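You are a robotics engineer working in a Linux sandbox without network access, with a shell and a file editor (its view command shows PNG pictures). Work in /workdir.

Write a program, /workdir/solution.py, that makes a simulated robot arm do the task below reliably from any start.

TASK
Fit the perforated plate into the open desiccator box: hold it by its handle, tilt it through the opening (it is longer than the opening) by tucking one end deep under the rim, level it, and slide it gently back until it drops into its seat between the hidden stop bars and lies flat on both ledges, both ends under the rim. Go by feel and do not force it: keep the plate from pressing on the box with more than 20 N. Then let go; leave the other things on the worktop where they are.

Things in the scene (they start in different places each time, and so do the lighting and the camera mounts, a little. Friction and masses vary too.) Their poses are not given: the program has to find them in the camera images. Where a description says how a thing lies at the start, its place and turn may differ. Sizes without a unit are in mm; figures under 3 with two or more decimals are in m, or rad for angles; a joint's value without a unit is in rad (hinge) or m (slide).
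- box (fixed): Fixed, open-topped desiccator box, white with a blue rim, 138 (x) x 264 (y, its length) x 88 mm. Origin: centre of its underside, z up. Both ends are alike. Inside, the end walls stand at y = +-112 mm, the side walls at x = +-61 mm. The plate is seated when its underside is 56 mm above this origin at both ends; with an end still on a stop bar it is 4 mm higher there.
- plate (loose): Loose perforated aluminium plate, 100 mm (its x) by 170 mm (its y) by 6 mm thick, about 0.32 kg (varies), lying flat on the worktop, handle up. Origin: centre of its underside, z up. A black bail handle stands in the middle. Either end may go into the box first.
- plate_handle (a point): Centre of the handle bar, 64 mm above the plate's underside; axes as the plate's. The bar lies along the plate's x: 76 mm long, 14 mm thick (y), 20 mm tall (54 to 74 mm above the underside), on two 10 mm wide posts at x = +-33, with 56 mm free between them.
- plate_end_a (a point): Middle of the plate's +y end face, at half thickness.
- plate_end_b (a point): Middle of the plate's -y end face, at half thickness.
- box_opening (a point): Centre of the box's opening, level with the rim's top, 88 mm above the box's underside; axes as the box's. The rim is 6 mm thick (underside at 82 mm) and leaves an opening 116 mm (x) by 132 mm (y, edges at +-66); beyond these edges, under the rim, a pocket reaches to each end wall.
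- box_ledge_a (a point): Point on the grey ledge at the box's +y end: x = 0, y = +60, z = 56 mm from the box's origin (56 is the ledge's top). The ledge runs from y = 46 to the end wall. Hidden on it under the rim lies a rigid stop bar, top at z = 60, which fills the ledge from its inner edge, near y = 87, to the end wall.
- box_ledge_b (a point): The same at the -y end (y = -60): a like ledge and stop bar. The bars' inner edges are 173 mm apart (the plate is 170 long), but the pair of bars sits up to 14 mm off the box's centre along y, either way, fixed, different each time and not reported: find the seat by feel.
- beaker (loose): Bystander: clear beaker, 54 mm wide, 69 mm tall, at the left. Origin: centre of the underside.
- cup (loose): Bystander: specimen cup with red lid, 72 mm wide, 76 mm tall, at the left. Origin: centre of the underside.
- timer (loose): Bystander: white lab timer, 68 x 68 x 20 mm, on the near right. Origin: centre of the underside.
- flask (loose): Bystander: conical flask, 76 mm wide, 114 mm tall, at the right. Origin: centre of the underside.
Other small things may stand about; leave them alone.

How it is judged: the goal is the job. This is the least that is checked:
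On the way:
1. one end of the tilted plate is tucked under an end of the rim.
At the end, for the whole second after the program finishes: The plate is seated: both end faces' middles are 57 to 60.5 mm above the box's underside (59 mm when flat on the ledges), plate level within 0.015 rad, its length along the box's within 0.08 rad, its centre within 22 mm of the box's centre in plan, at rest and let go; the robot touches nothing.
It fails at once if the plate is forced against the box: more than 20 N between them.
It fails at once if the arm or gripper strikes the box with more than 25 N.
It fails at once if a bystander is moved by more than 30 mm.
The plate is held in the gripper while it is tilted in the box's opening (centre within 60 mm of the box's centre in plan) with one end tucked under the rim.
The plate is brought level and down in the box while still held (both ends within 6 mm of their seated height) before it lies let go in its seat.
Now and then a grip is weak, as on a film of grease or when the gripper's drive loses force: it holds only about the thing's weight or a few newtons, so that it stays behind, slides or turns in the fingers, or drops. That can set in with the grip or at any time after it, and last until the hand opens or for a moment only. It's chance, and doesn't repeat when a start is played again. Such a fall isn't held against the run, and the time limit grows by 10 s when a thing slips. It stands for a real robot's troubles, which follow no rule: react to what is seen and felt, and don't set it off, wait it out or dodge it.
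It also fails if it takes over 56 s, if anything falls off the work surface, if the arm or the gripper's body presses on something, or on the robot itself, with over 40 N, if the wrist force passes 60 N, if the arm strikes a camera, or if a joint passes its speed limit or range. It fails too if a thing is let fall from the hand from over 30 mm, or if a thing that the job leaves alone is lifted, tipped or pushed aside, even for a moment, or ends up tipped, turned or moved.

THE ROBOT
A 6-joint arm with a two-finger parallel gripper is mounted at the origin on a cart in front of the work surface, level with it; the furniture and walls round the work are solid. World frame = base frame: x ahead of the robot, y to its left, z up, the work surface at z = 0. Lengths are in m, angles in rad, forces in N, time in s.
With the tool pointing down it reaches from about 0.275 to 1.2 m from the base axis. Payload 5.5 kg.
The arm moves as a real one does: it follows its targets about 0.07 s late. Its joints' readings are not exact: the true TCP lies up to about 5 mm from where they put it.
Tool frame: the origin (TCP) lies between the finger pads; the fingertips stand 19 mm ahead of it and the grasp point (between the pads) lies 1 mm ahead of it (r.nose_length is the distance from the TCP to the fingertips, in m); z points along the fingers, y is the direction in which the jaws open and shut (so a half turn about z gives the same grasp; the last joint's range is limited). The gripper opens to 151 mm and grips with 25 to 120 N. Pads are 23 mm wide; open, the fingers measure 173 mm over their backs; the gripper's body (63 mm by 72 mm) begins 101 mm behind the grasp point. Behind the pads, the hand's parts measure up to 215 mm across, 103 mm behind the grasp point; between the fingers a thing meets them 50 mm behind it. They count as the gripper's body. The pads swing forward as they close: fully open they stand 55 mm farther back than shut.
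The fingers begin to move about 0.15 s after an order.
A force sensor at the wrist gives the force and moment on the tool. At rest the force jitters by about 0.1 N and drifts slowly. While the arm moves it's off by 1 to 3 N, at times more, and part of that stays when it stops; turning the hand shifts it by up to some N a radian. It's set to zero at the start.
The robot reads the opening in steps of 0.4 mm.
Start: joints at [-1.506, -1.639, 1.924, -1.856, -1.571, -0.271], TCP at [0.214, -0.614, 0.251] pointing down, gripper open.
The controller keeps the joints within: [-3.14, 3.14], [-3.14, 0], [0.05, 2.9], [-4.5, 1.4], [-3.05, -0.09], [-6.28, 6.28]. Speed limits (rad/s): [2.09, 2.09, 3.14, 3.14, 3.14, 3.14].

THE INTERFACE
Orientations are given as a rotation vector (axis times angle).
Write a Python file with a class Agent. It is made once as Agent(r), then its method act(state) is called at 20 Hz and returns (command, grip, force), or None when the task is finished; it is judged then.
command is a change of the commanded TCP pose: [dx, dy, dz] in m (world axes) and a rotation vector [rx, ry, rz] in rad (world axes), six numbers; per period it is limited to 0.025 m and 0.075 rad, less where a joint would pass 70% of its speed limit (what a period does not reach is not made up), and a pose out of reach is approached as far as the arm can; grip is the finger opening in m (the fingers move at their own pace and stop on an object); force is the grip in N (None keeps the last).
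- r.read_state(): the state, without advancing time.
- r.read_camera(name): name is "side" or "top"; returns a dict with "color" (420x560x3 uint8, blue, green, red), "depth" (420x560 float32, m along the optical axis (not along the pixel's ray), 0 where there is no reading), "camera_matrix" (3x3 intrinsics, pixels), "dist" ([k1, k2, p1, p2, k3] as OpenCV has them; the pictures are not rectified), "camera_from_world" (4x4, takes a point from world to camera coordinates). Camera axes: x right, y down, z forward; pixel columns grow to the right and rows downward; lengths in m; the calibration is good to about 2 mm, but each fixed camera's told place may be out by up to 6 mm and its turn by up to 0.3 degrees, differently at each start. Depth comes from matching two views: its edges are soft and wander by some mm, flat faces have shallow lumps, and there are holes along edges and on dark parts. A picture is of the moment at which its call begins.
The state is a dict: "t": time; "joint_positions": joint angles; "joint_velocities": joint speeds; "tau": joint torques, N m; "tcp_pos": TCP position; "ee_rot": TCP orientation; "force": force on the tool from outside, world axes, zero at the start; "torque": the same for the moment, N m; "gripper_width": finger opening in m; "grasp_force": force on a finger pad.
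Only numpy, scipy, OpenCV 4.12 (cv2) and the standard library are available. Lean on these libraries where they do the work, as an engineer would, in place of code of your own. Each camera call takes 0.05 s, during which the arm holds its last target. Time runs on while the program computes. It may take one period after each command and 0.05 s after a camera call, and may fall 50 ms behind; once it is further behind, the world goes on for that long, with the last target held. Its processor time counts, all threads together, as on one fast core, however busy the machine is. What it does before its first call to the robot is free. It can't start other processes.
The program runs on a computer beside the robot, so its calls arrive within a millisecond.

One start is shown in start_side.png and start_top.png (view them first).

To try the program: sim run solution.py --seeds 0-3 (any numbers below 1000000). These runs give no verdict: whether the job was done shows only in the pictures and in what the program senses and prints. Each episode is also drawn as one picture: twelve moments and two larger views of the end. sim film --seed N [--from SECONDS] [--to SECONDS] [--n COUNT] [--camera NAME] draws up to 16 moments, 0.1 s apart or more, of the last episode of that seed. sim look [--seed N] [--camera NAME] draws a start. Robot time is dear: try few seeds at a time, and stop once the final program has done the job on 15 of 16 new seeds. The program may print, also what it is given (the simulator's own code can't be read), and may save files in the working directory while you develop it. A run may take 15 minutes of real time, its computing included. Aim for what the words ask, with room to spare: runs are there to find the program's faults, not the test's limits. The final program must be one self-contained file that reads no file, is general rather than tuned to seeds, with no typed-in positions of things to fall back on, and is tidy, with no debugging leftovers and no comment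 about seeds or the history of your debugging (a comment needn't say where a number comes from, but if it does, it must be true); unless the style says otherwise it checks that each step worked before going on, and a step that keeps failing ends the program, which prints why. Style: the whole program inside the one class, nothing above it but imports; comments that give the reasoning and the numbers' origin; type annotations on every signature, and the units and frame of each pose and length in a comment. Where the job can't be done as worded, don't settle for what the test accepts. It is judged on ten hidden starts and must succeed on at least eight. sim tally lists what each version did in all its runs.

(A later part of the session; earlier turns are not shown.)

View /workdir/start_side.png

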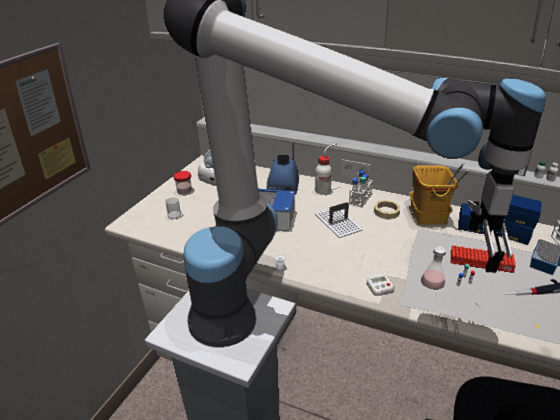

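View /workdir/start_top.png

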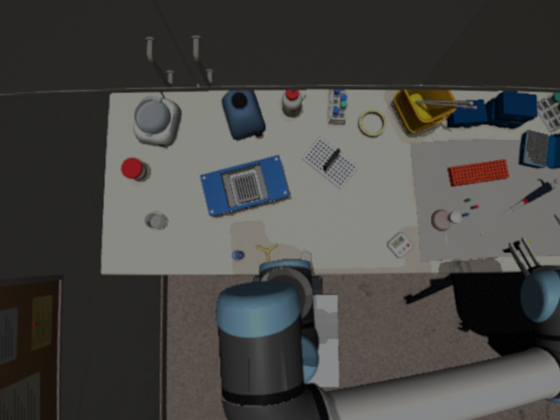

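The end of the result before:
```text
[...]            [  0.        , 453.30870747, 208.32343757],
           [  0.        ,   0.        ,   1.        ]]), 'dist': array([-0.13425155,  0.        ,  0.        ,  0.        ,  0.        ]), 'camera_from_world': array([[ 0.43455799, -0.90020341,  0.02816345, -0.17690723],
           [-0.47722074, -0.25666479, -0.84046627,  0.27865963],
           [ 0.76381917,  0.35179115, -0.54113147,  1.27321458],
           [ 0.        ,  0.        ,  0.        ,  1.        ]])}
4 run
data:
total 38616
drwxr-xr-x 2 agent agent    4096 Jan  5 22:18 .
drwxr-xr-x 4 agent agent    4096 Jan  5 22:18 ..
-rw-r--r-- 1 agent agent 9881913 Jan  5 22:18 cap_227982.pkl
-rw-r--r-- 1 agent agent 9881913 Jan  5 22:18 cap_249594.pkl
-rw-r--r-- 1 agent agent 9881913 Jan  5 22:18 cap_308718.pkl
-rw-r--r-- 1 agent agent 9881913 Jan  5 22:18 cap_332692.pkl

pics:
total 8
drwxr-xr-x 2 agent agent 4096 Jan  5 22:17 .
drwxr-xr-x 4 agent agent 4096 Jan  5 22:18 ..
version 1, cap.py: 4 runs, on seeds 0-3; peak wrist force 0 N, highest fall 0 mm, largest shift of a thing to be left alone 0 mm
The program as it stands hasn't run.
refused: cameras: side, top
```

```bash
cd /workdir; cat > v.py <<'E'
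import numpy as np,cv2,pickle,glob
def cloud(c,depth=None):
    d=c['depth'] if depth is None else depth
    h,w=d.shape
    uv=np.stack(np.meshgrid(np.arange(w),np.arange(h)),-1).reshape(-1,1,2).astype(float)
    n=cv2.undistortPoints(uv,c['camera_matrix'],c['dist']).reshape(h,w,2)
    P=np.dstack([n*d[...,None],d]);T=np.linalg.inv(c['camera_from_world'])
    W=P@T[:3,:3].T+T[:3,3];W[d==0]=np.nan
    return W
if __name__=='__main__':
  for cam,sl in(('top',np.s_[110:250,180:380]),('side',np.s_[150:290,200:400])):
    rows=[]
    for f in sorted(glob.glob('data/cap*')):
        d=pickle.load(open(f,'rb'));c=d[cam][0];W=cloud(c)
        print(np.linalg.inv(c['camera_from_world'])[:3,3], np.nanstd((W-cloud(d[cam][1]))[sl][...,2]),np.nanmedian(W[sl][...,2]),np.std(c['color'].astype(float)-d[cam][1]['color']))
        z=cv2.applyColorMap(np.clip(np.nan_to_num((W[...,2]+.01)/.11*255),0,255).astype('u1'),cv2.COLORMAP_TURBO);z[c['depth']==0]=0
        rows.append(cv2.resize(np.hstack([c['color'][sl],z[sl]]),None,fx=3.5,fy=3.5,interpolation=cv2.INTER_CUBIC))
    cv2.imwrite(cam+'.png',np.vstack(rows))
E
python3 v.py
```

View /workdir/top.png

View /workdir/side.png

```text
[0.28609545 0.0236587  1.37981237] 0.004899638425236861 0.005079952796602338 0.899619020409027
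[0.28761768 0.01570801 1.40359825] 0.0050736472002836505 0.008207728714602514 0.8736748905514017
[0.28631922 0.03434929 1.38429612] 0.0048495667924708784 0.007740476308287114 0.8719293381265625
[0.27236737 0.01613413 1.40868134] 0.005287383944654071 0.008818584409713504 0.9237195523606578
[-0.74467877 -0.52812661  0.93637924] 0.004976368107412302 0.0021022008638439393 1.7565214975123624
[-0.76264709 -0.53563599  0.92816282] 0.00454060126669056 0.0061835804505625536 1.7842705146980182
[-0.76226108 -0.53311821  0.91317667] 0.004741591101816129 0.02260772464331795 1.7700799703839896
[-0.7395997  -0.53317926  0.93146631] 0.004234677938793737 0.03772997889282731 1.725636534807307
```

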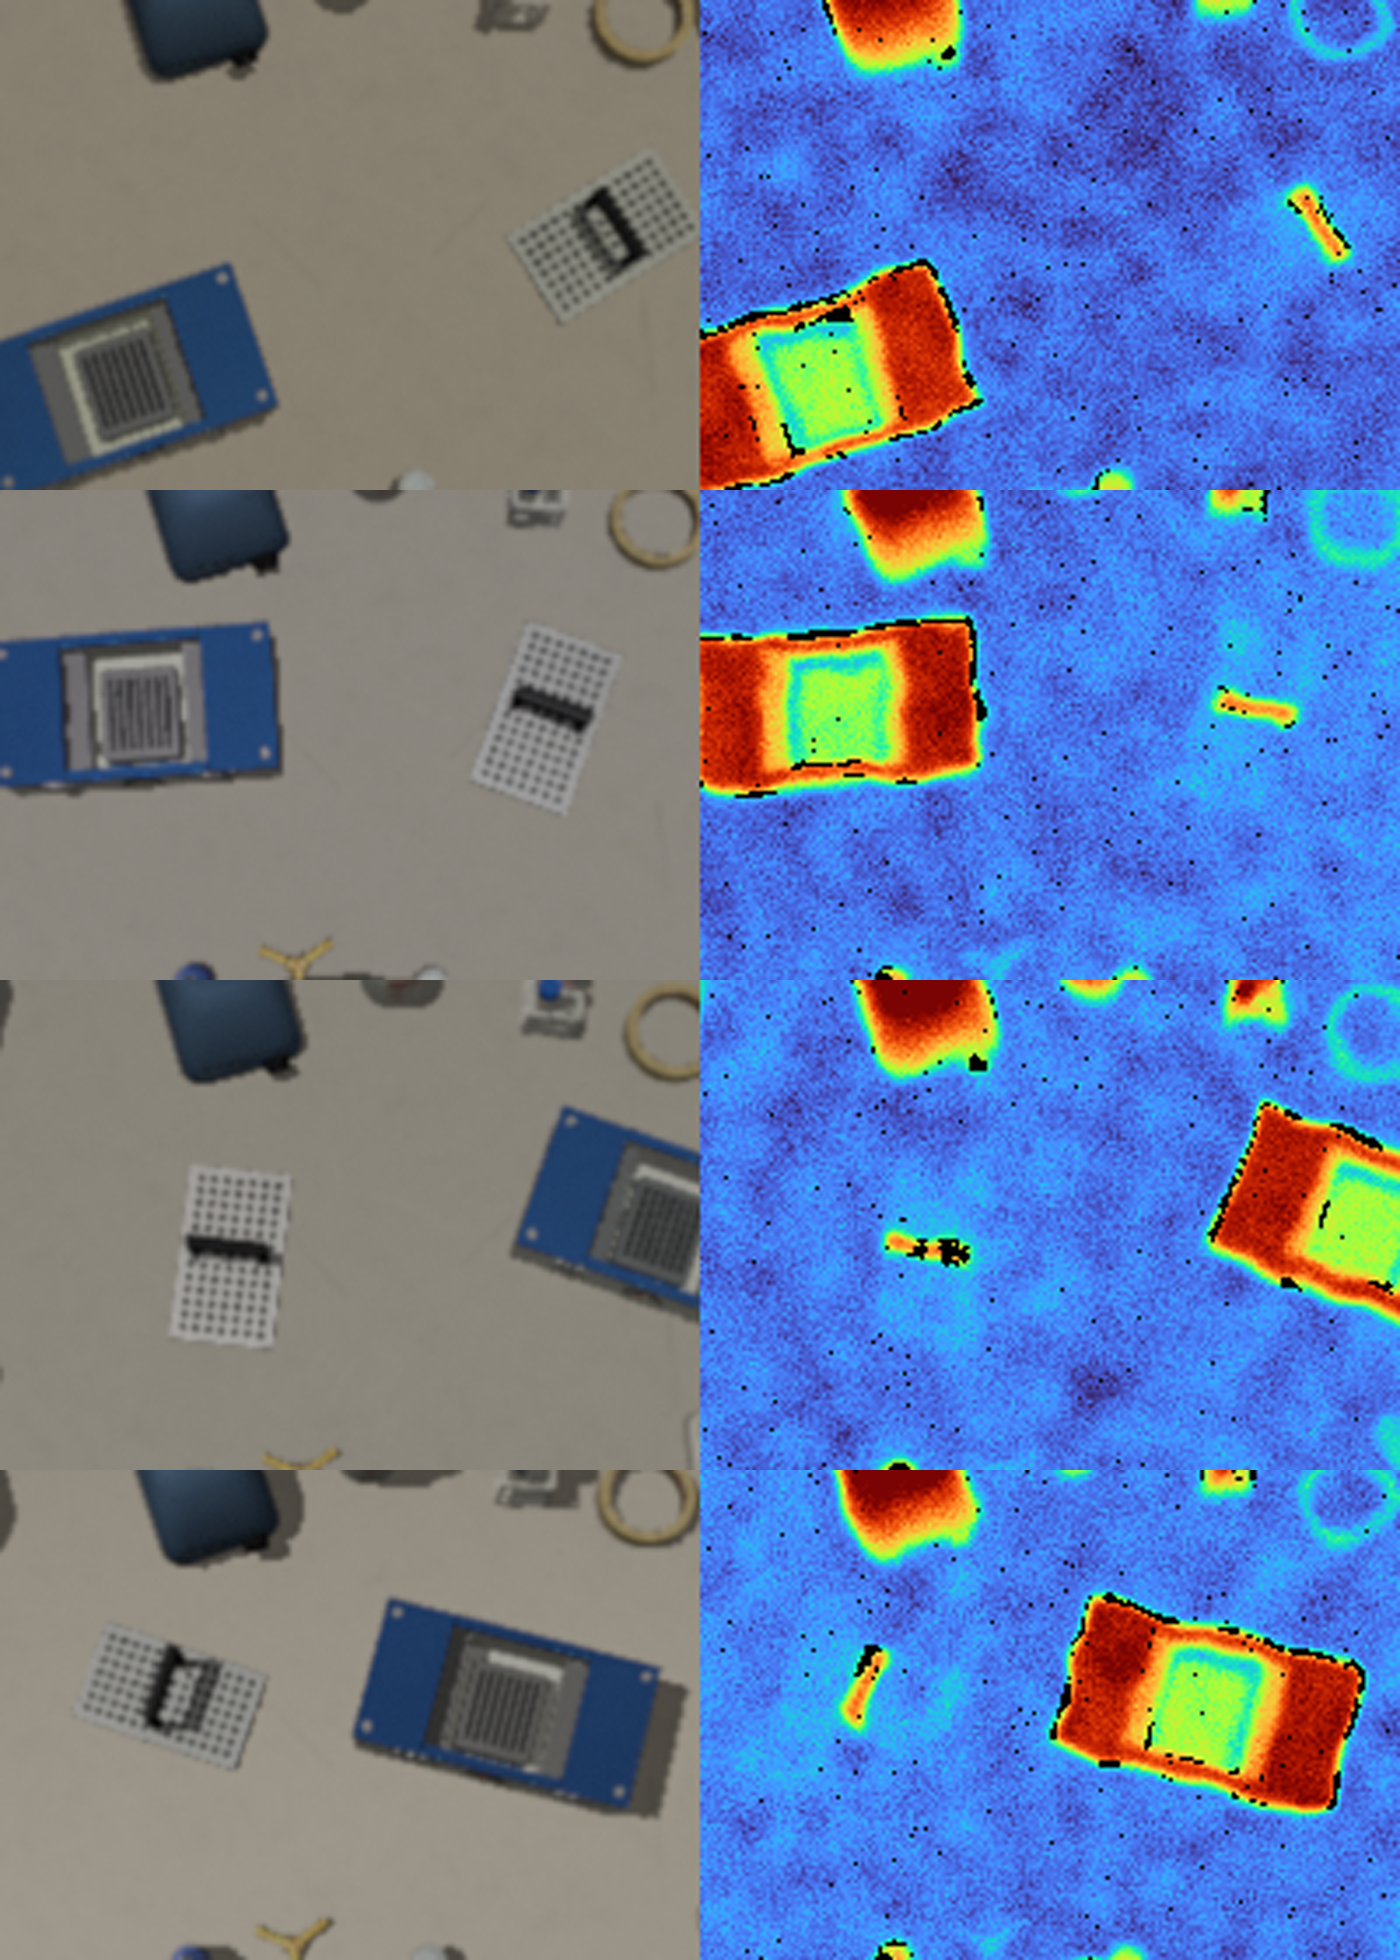

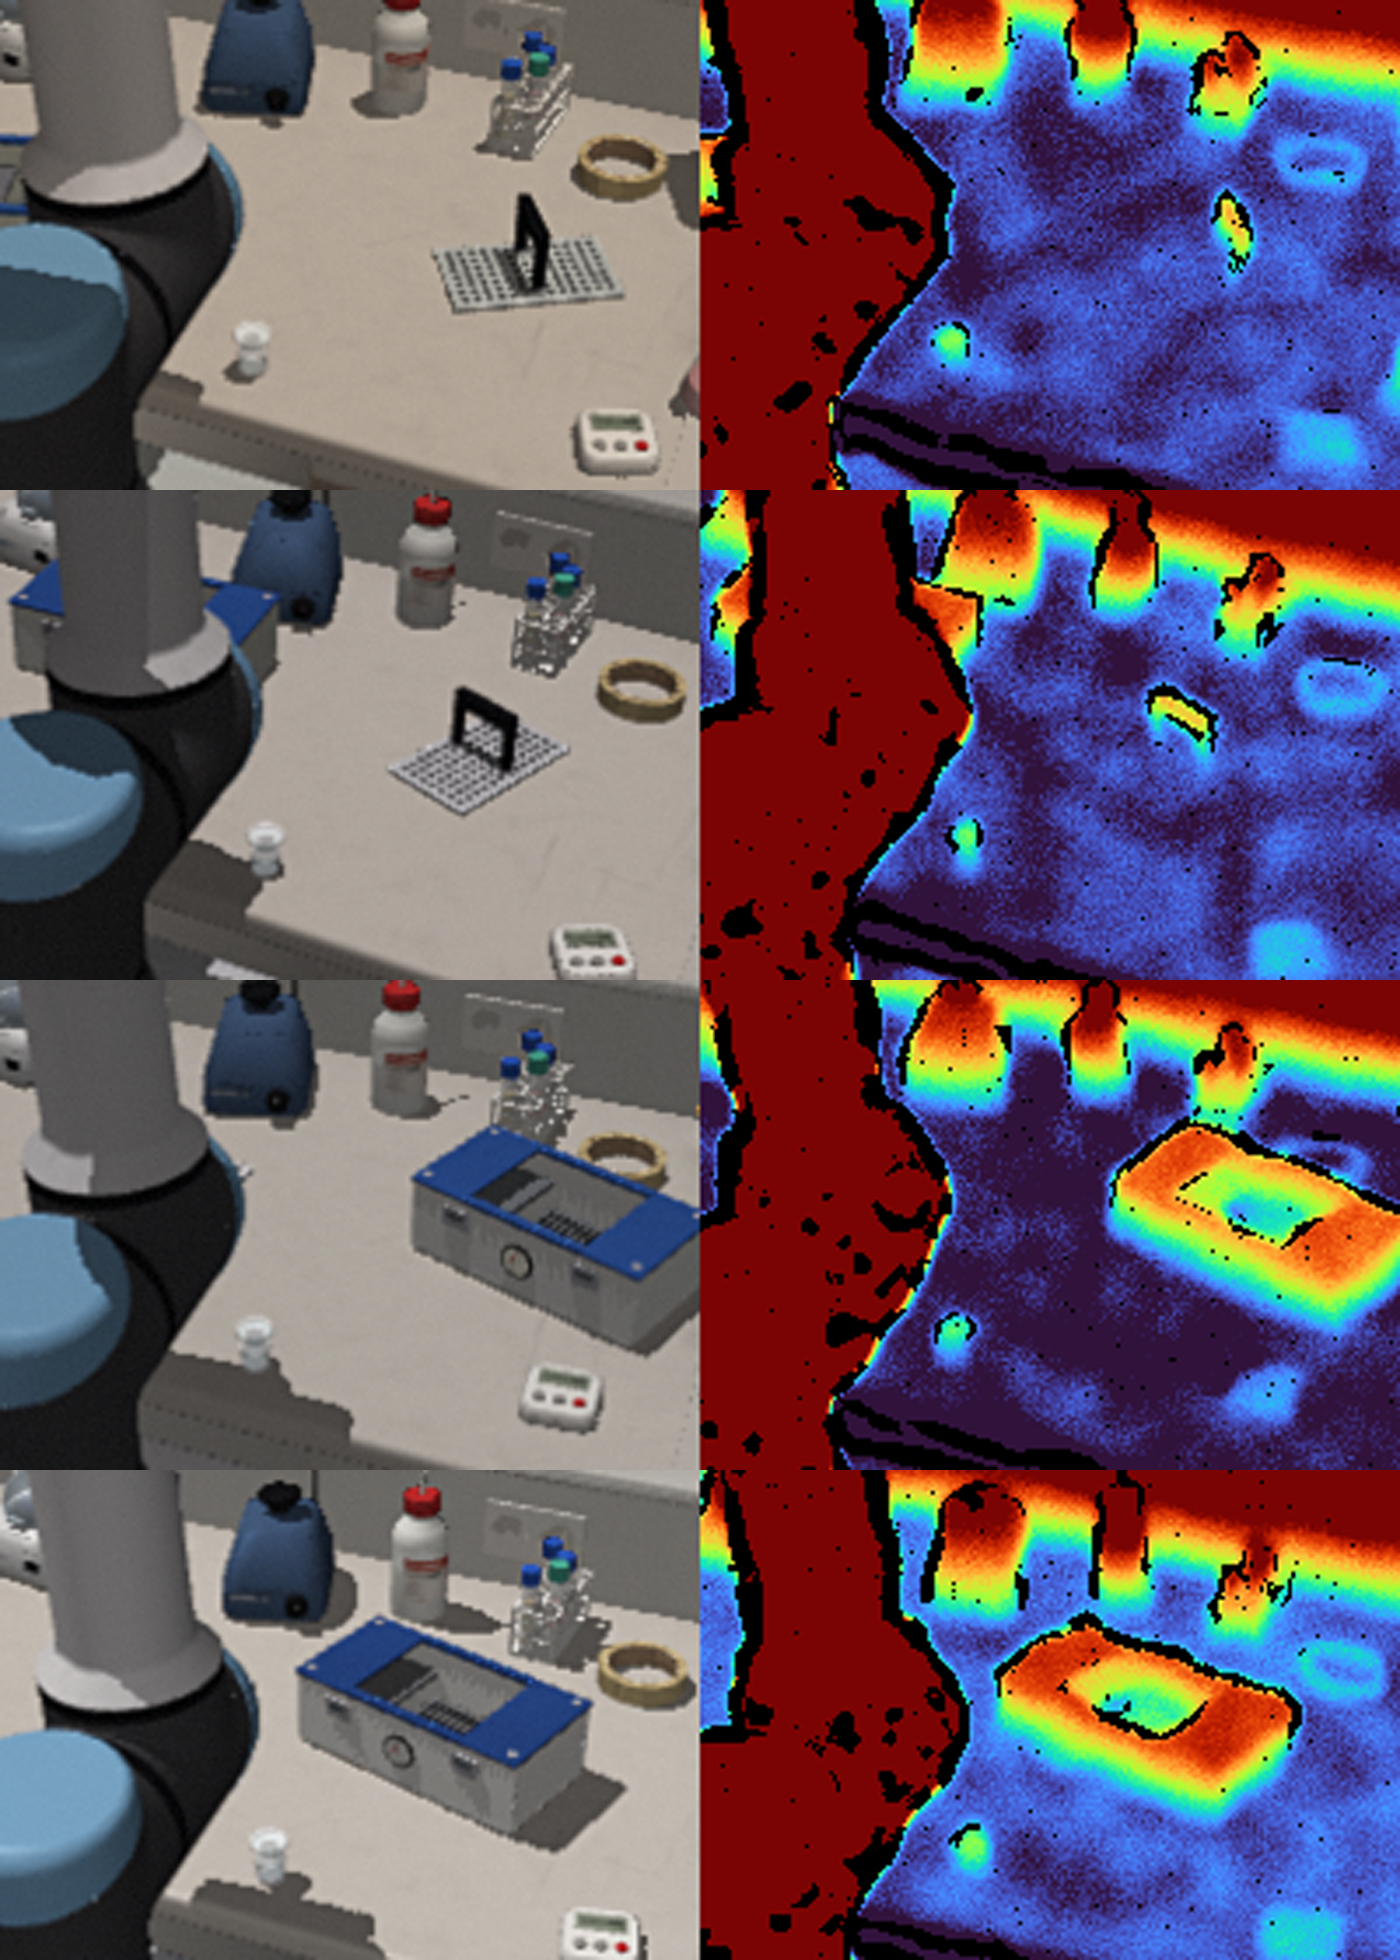

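```bash
cd /workdir; cat > v2.py <<'E'
from v import *
from scipy.optimize import minimize
def proj(c,P):
    T=c['camera_from_world'];Q=P@T[:3,:3].T+T[:3,3];n=Q[...,:2]/Q[...,2:];r2=(n**2).sum(-1,keepdims=True)
    n=n*(1+c['dist'][0]*r2);K=c['camera_matrix'];return (n*K[0,0]+K[:2,2]).astype('f4')
def rect(c,img,x,y,z,a,hx,hy,s):
    X,Y=np.meshgrid(np.arange(-hx,hx+s/2,s),np.arange(-hy,hy+s/2,s))
    P=np.dstack([x+X*np.cos(a)-Y*np.sin(a),y+X*np.sin(a)+Y*np.cos(a),X*0+z])
    return cv2.remap(img,proj(c,P),None,cv2.INTER_CUBIC)
if __name__=='__main__':
  o=[];ob=[]
  for f,uv in zip(sorted(glob.glob('data/cap*')),[(352,178),(336,175),(246,189),(229,175)]):
    d=pickle.load(open(f,'rb'));c=d['top'][0];img=np.mean([k['color'] for k in d['top']],0).astype('f4')
    x,y=np.nanmedian(cloud(c)[uv[1]-8:uv[1]+8,uv[0]-8:uv[0]+8].reshape(-1,3),0)[:2]
    r=rect(c,img,x,y,.006,0,.11,.11,.001);g=r.mean(-1);m=(g>np.median(g)*1.1).astype('u1')
    m=cv2.morphologyEx(m,cv2.MORPH_CLOSE,np.ones((9,9)));n,l,st,_=cv2.connectedComponentsWithStats(m)
    (u,v),(w,h),a=cv2.minAreaRect(np.argwhere((st[l,4]>1500)&(l>0))[:,::-1].astype('f4'));a=np.radians(a+(90 if w>h else 0));x+=u/1e3-.11;y+=v/1e3-.11
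    print(x,y,a,w,h)
    o.append(rect(c,img,x,y,.006,a,.06,.095,.0003))
    r=rect(c,img,.55,0,.088,0,.17,.5,.001);m=((r[...,0]-r[...,2])>30).astype('u1');n,l,st,_=cv2.connectedComponentsWithStats(m)
    (u,v),(w,h),a=cv2.minAreaRect(np.argwhere(l==1+st[1:,4].argmax())[:,::-1].astype('f4'));a=np.radians(a+(90 if w>h else 0));x=.38+u/1e3;y=v/1e3-.5
    print(' box',x,y,a,w,h);ob.append(rect(c,img,x,y,.088,a,.08,.145,.0004))
  cv2.imwrite('a.png',np.vstack([np.hstack(o),np.hstack(ob)])*1.4)
E
python3 v2.py
```

View /workdir/a.png

```text
0.3912971650566779 -0.3403601360152544 0.0 0.0 0.0
 box 0.3886256217956543 0.22792419433593747 0.3086508828288003 100.83900451660156 260.44439697265625
0.5353010352630806 -0.1786618084427355 1.1972993023459162 99.77407836914062 168.5590362548828
 box 0.5372673645019531 0.21525549316406245 0.061867845349360344 140.15609741210938 263.44189453125
0.5084578932803149 0.14419990741979805 1.466524781686697 101.13374328613281 171.75967407226562
 box 0.528875473022461 -0.2679697570800781 2.8037144766142412 262.51141357421875 138.61215209960938
0.4310219245465555 0.07688988854505326 0.0 0.0 0.0
 box 0.5167755737304688 -0.1321741638183594 2.856263305453412 262.0518798828125 137.81968688964844
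[ WARN:0@0.648] global loadsave.cpp:1063 imwrite_ Unsupported depth image for selected encoder is fallbacked to CV_8U.
```

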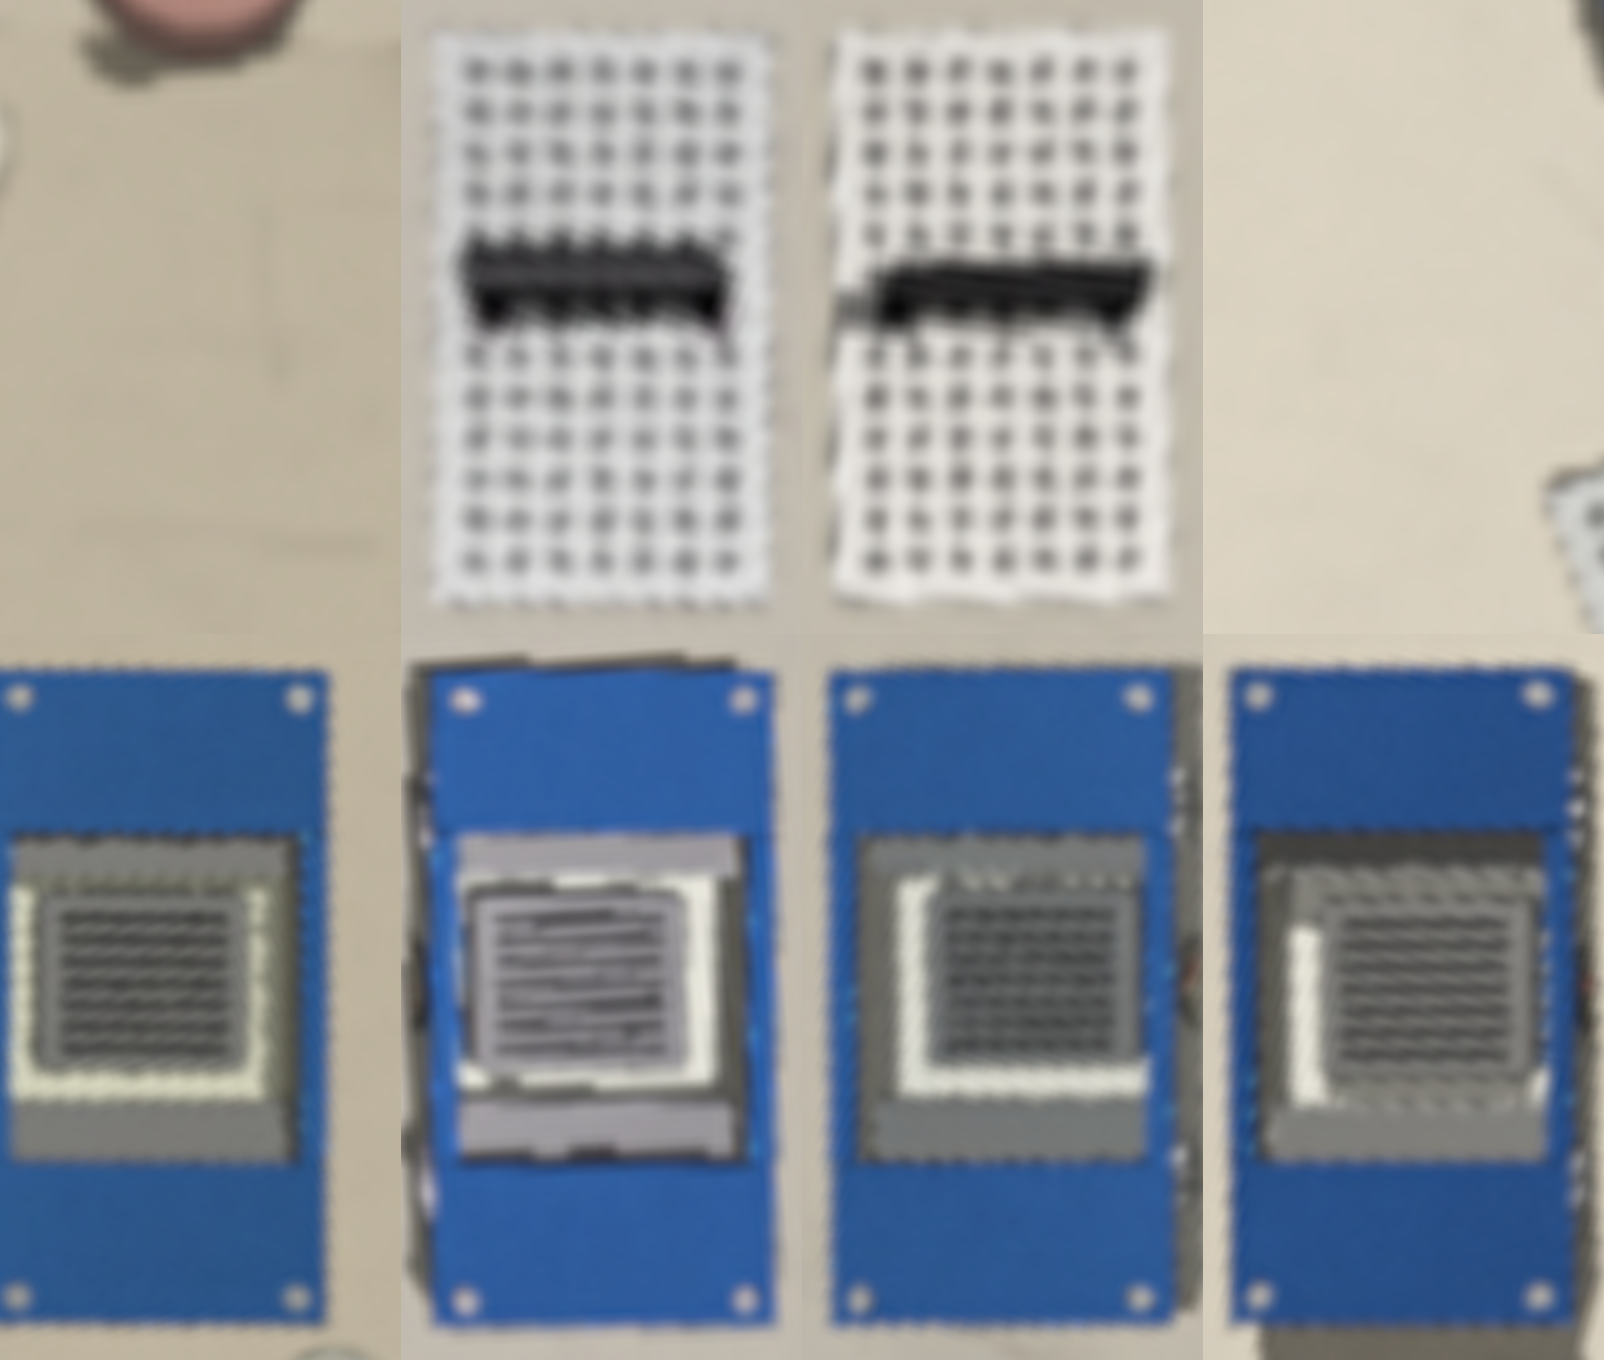

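```bash
cd /workdir; cat > base.py <<'E'
import cv2, numpy as np, pickle, time
from scipy.spatial.transform import Rotation
class Base:
    def __init__(self,r):
        self.r=r; self.state=r.read_state() if r else None
        self.log=[];self.shots={};self.tag=''
        if r:
            self.target=self._tcp(); self.grip=0.06; self.script=self._run()
    def act(self,state):
        self.state=state
        self.log.append((self.tag,state,self.target.copy()))
        goal=next(self.script,None)
        if goal is None:
            pickle.dump((self.log,self.shots),open('data/exp_%d.pkl'%int(abs(self.shots['top0']['camera_from_world'][0,3])*1e7),'wb'))
            return None
        d=self._delta(self.target,goal); self.target=goal.copy()
        return d,self.grip,80.
    @staticmethod
    def _pose(x=0,y=0,z=0,yaw=0,tilt=0):
        T=np.eye(4);T[:3,:3]=Rotation.from_euler('ZX',[yaw,tilt]).as_matrix();T[:3,3]=x,y,z;return T
    @staticmethod
    def _delta(a,b): return np.r_[b[:3,3]-a[:3,3],Rotation.from_matrix(b[:3,:3]@a[:3,:3].T).as_rotvec()]
    def _tcp(self):
        T=np.eye(4);T[:3,:3]=Rotation.from_rotvec(self.state['ee_rot']).as_matrix();T[:3,3]=self.state['tcp_pos'];return T
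    def _wait(self,t):
        for _ in range(round(t*20)): yield self.target
    def _move(self,goal,v=.25,w=.9):
        a=self.target.copy();d=self._delta(a,goal);L=np.linalg.norm(d[:3])
        n=int(np.ceil(20*max(L/v,np.linalg.norm(d[3:])/w,np.sqrt(6*L/1.2),.1)))
        for i in range(1,n+1):
            s=i/n;s=s*s*(3-2*s);T=a.copy();T[:3,3]+=s*d[:3];T[:3,:3]=Rotation.from_rotvec(s*d[3:]).as_matrix()@a[:3,:3];yield T
    @staticmethod
    def _rectify(shot,image,plane,half,step):
        nx,ny=(round(h/step) for h in half)
        K=shot['camera_matrix']
        H=(shot['camera_from_world']@plane)[:3][:,[0,1,3]]@np.array([[step,0,-nx*step],[0,step,-ny*step],[0,0,1]])
        m=cv2.initUndistortRectifyMap(K,shot['dist'],np.linalg.inv(H),np.eye(3),(2*nx+1,2*ny+1),cv2.CV_32FC1)
        return cv2.remap(image,*m,cv2.INTER_CUBIC,borderMode=cv2.BORDER_REPLICATE)
    @staticmethod
    def _rays(shot,pixels):
        n=cv2.undistortPoints(pixels.reshape(-1,1,2).astype(float),shot['camera_matrix'],shot['dist'])[:,0]
        T=np.linalg.inv(shot['camera_from_world'])
        return T[:3,3],np.c_[n,np.ones(len(n))]@T[:3,:3].T
    def _find_box(self,shot):
        c=shot['color'].astype('f4');blue=c[...,0]-c[...,2]
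        v,u=np.nonzero((blue>0.3*c[...,0])&(blue>8)&(shot['depth']>0))
        eye,rays=self._rays(shot,np.c_[u,v])
        ok=abs(eye[2]+rays[:,2]*shot['depth'][v,u]-.088)<.025
        pts=(eye+rays*((.088-eye[2])/rays[:,2:]))[ok,:2].astype('f4');v,u=v[ok],u[ok]
        lo,hi=pts.min(0)-.16,pts.max(0)+.16
        step=.008
        m=np.zeros(blue.shape,'f4');m[v,u]=1
        plane=self._pose(*(lo+hi)/2,.088)
        def model(x,y,soft=.003):
            f=lambda hx,hy:np.clip(.5+(hx-abs(x))/soft/2,0,1)*np.clip(.5+(hy-abs(y))/soft/2,0,1)
            return (f(.069,.132)-f(.058,.066)).astype('f4')
        s,T=self._match(self._rectify(shot,cv2.blur(m,(3,3)),plane,(hi-lo)/2,step),model,.15,step,np.radians(np.arange(-90,90,5)))
        plane=plane@T
        view=self._rectify(shot,blue,plane,(.08,.143),.001);y,x=np.mgrid[-143:144,-80:81]*.001
        cc,W=cv2.findTransformECC(model(x,y),view,np.eye(2,3,dtype='f4'),cv2.MOTION_EUCLIDEAN,(3,40,1e-5),None,5)
        return s,cc,plane@self._pose(*(W@[80,143,1]-[80,143])*.001,-.088,np.arctan2(W[1,0],W[0,0]))
    def _match(self,view,model,radius,step,yaws):
        n=round(radius/step);y,x=np.mgrid[-n:n+1,-n:n+1].astype('f4')*step;best=(-9,None)
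        for a in yaws:
            c,s=float(np.cos(a)),float(np.sin(a))
            R=cv2.matchTemplate(view,model(c*x+s*y,c*y-s*x),cv2.TM_CCOEFF_NORMED);_,m,_,(u,v)=cv2.minMaxLoc(R)
            if m>best[0]: best=(m,self._pose((u-R.shape[1]//2)*step,(v-R.shape[0]//2)*step,0,a))
        return best
    def _spots(self,shot,plane,half,step):
        g=np.log(shot['color'].astype('f4').mean(2)+10)
        g=cv2.GaussianBlur(self._rectify(shot,g,plane,half,step),(0,0),.0015/step)
        xx,yy,xy=(cv2.Sobel(g,-1,*o)/4/(step*1e3)**2 for o in((2,0),(0,2),(1,1)))
        return np.clip(((xx+yy)/2-np.hypot((xx-yy)/2,xy))/.015,0,1)
    @staticmethod
    def _holes(x,y):
        i,j=np.round(x/.0125),np.round(y/.01215)
        return (np.exp(-((x-i*.0125)**2+(y-j*.01215)**2)/(2*.0022**2))*((abs(i)<=3)&(abs(j)<=6)&(j!=0))).astype('f4')
    def _find_plate(self,shot):
        plane=self._pose(.52,0,.006)
        s,T=self._match(self._spots(shot,plane,(.3,.55),.0025),self._holes,.095,.0025,np.radians(np.arange(-90,90,3)))
        plane=plane@T
        s2,T=self._match(self._spots(shot,plane,(.11,.11),.001),self._holes,.095,.001,np.radians(np.arange(-2,2.1,.4)))
        return s,s2,plane@T@self._pose(z=-.006)
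E
cat > t.py <<'E'
from base import *
import glob
np.set_printoptions(precision=4,suppress=True)
b=Base(None);o=[];o2=[];o3=[]
for f in sorted(glob.glob('data/cap*')):
    c=pickle.load(open(f,'rb'))['top'][0]
    t=time.process_time();s,cc,B=b._find_box(c);print(s,cc,B[:3,3],np.arctan2(B[1,0],B[0,0]),time.process_time()-t)
    t=time.process_time();s,cc,P=b._find_plate(c);print(s,cc,P[:3,3],np.arctan2(P[1,0],P[0,0]),time.process_time()-t)
    o.append(b._rectify(c,c['color'],P@b._pose(z=.006),(.08,.1),.0005));o2.append(b._rectify(c,c['color'],B@b._pose(z=.088),(.08,.14),.0005))
    o3.append(cv2.cvtColor((255*b._spots(c,P@b._pose(z=.006),(.08,.1),.0005)).astype('u1'),8))
cv2.imwrite('a.png',np.vstack([np.hstack(o),np.hstack(o3),np.hstack(o2)]))
E
python3 t.py
```

View /workdir/a.png

```text
0.9354307055473328 0.967435164032071 [0.3712 0.2226 0.    ] 0.31340381773504367 0.10866938999999998
0.6716660857200623 0.7300828695297241 [ 0.5109 -0.2395  0.    ] 0.5445427266222308 0.13275943
0.8898249864578247 0.9770542958708619 [ 0.5377  0.2157 -0.    ] 0.05842760086604148 0.024984549999999994
0.6453473567962646 0.6972484588623047 [ 0.5356 -0.1788  0.    ] 1.19729586686811 0.0868606300000001
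Traceback (most recent call last):
  File "/workdir/t.py", line 7, in <module>
    t=time.process_time();s,cc,B=b._find_box(c);print(s,cc,B[:3,3],np.arctan2(B[1,0],B[0,0]),time.process_time()-t)
                                 ~~~~~~~~~~~^^^
  File "/workdir/base.py", line 60, in _find_box
    cc,W=cv2.findTransformECC(model(x,y),view,np.eye(2,3,dtype='f4'),cv2.MOTION_EUCLIDEAN,(3,40,1e-5),None,5)
         ~~~~~~~~~~~~~~~~~~~~^^^^^^^^^^^^^^^^^^^^^^^^^^^^^^^^^^^^^^^^^^^^^^^^^^^^^^^^^^^^^^^^^^^^^^^^^^^^^^^^
cv2.error: OpenCV(4.12.0) /io/opencv/modules/video/src/ecc.cpp:589: error: (-7:Iterations do not converge) The algorithm stopped before its convergence. The correlation is going to be minimized. Images may be uncorrelated or non-overlapped in function 'findTransformECC'
```

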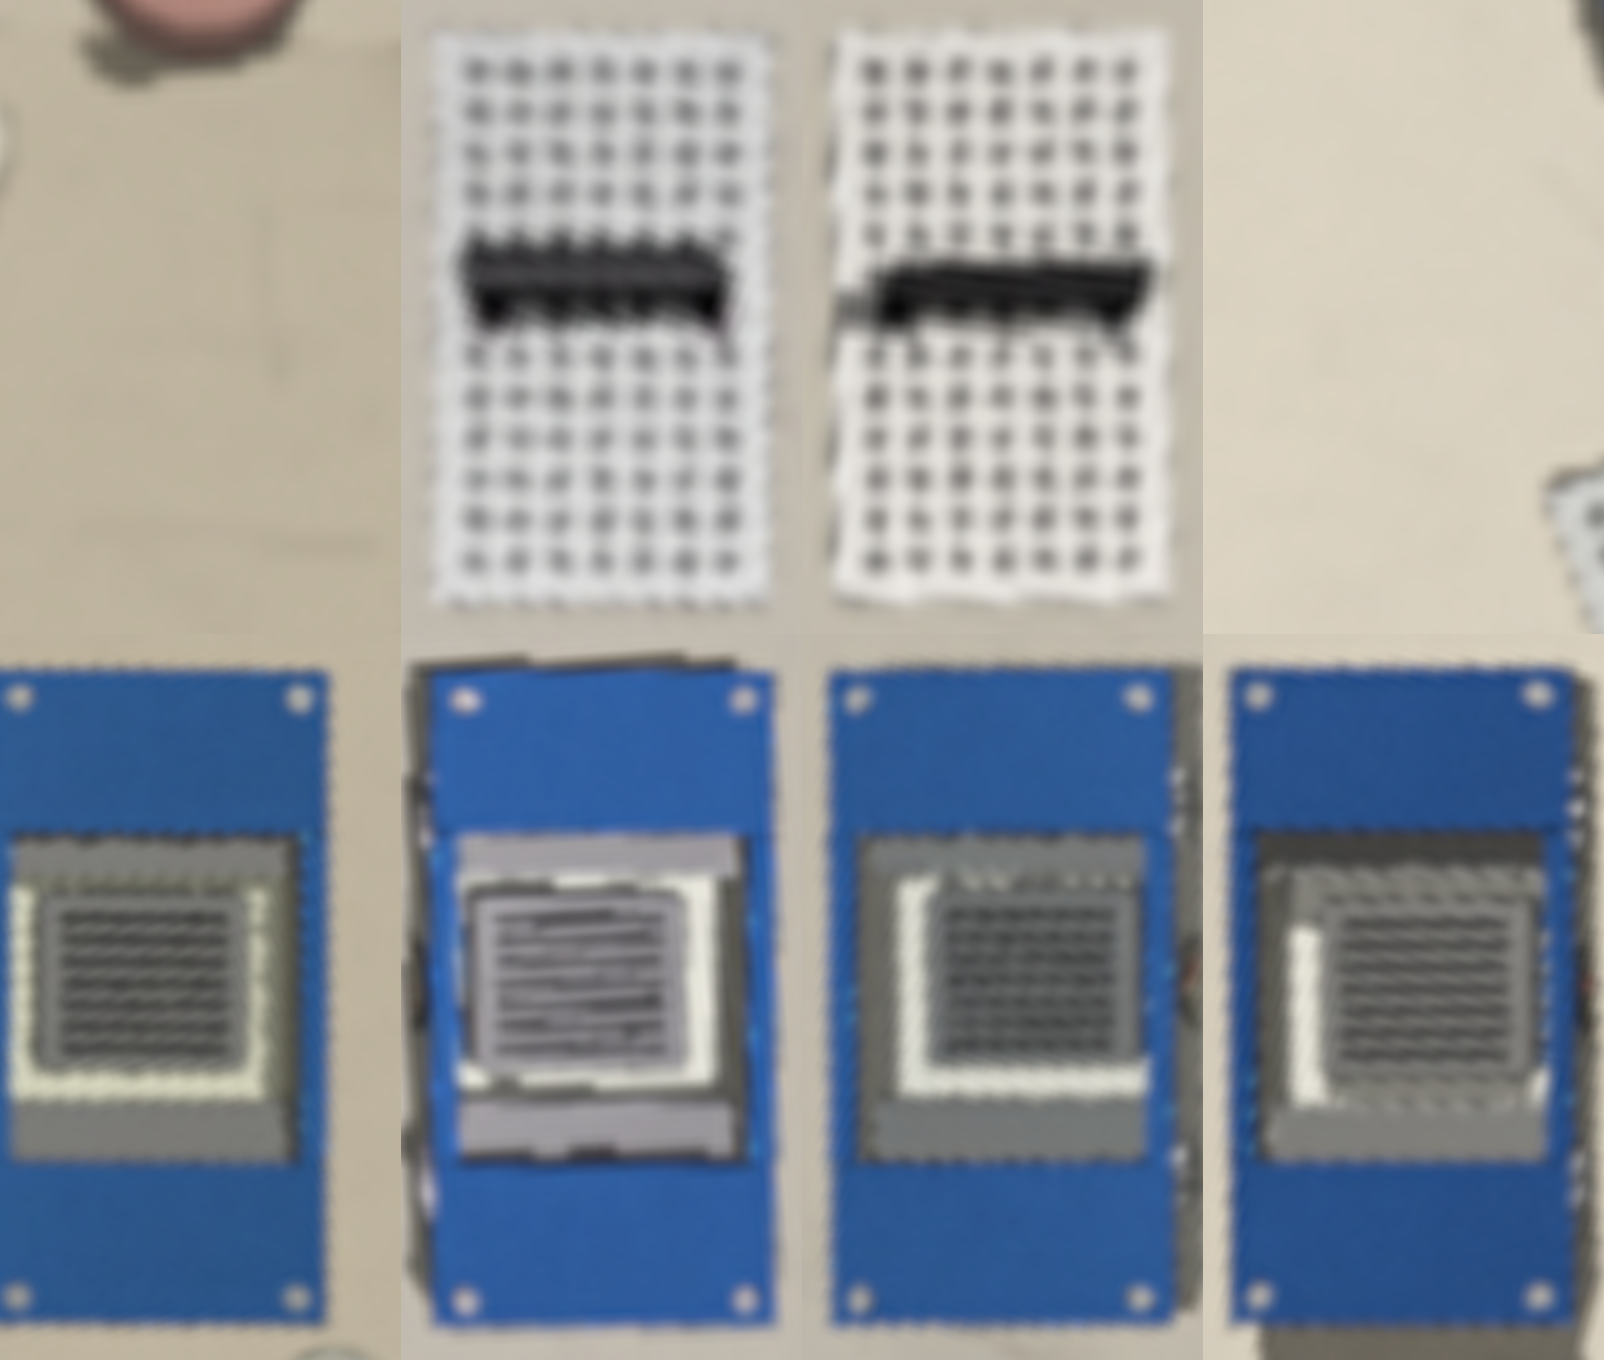

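```bash
cd /workdir; python3 - <<'E'
s=open('base.py').read()
s=s.replace("R=cv2.matchTemplate(view,model(c*x+s*y,c*y-s*x),cv2.TM_CCOEFF_NORMED)","t=model(c*x+s*y,c*y-s*x);R=cv2.matchTemplate(view,t,cv2.TM_CCOEFF)/(t.var()*t.size)")
open('base.py','w').write(s)
E
python3 t.py
```

View /workdir/a.png

```text
0.8671610951423645 0.967435164032071 [0.3712 0.2226 0.    ] 0.31340381773504367 0.09614444
0.667033314704895 0.7925741672515869 [ 0.5109 -0.2395  0.    ] 0.5445427266222308 0.14864307
0.8402445912361145 0.9770542958708619 [ 0.5377  0.2157 -0.    ] 0.05842760086604148 0.024332199999999915
0.6367984414100647 0.7577708959579468 [ 0.5356 -0.1788  0.    ] 1.19729586686811 0.07676770999999993
0.9181200861930847 0.9739931473128953 [ 0.529  -0.2682  0.    ] -0.342746386214522 0.02333476999999995
0.7096639275550842 0.8913466334342957 [0.5084 0.1439 0.    ] 1.4590952546672595 0.07690836000000001
0.9054797291755676 0.9753976183721477 [ 0.5172 -0.1323  0.    ] -0.2872570642992315 0.023258879999999982
0.7031080722808838 0.79178786277771 [0.55   0.1925 0.    ] -0.3525565089028546 0.07790315000000003
```

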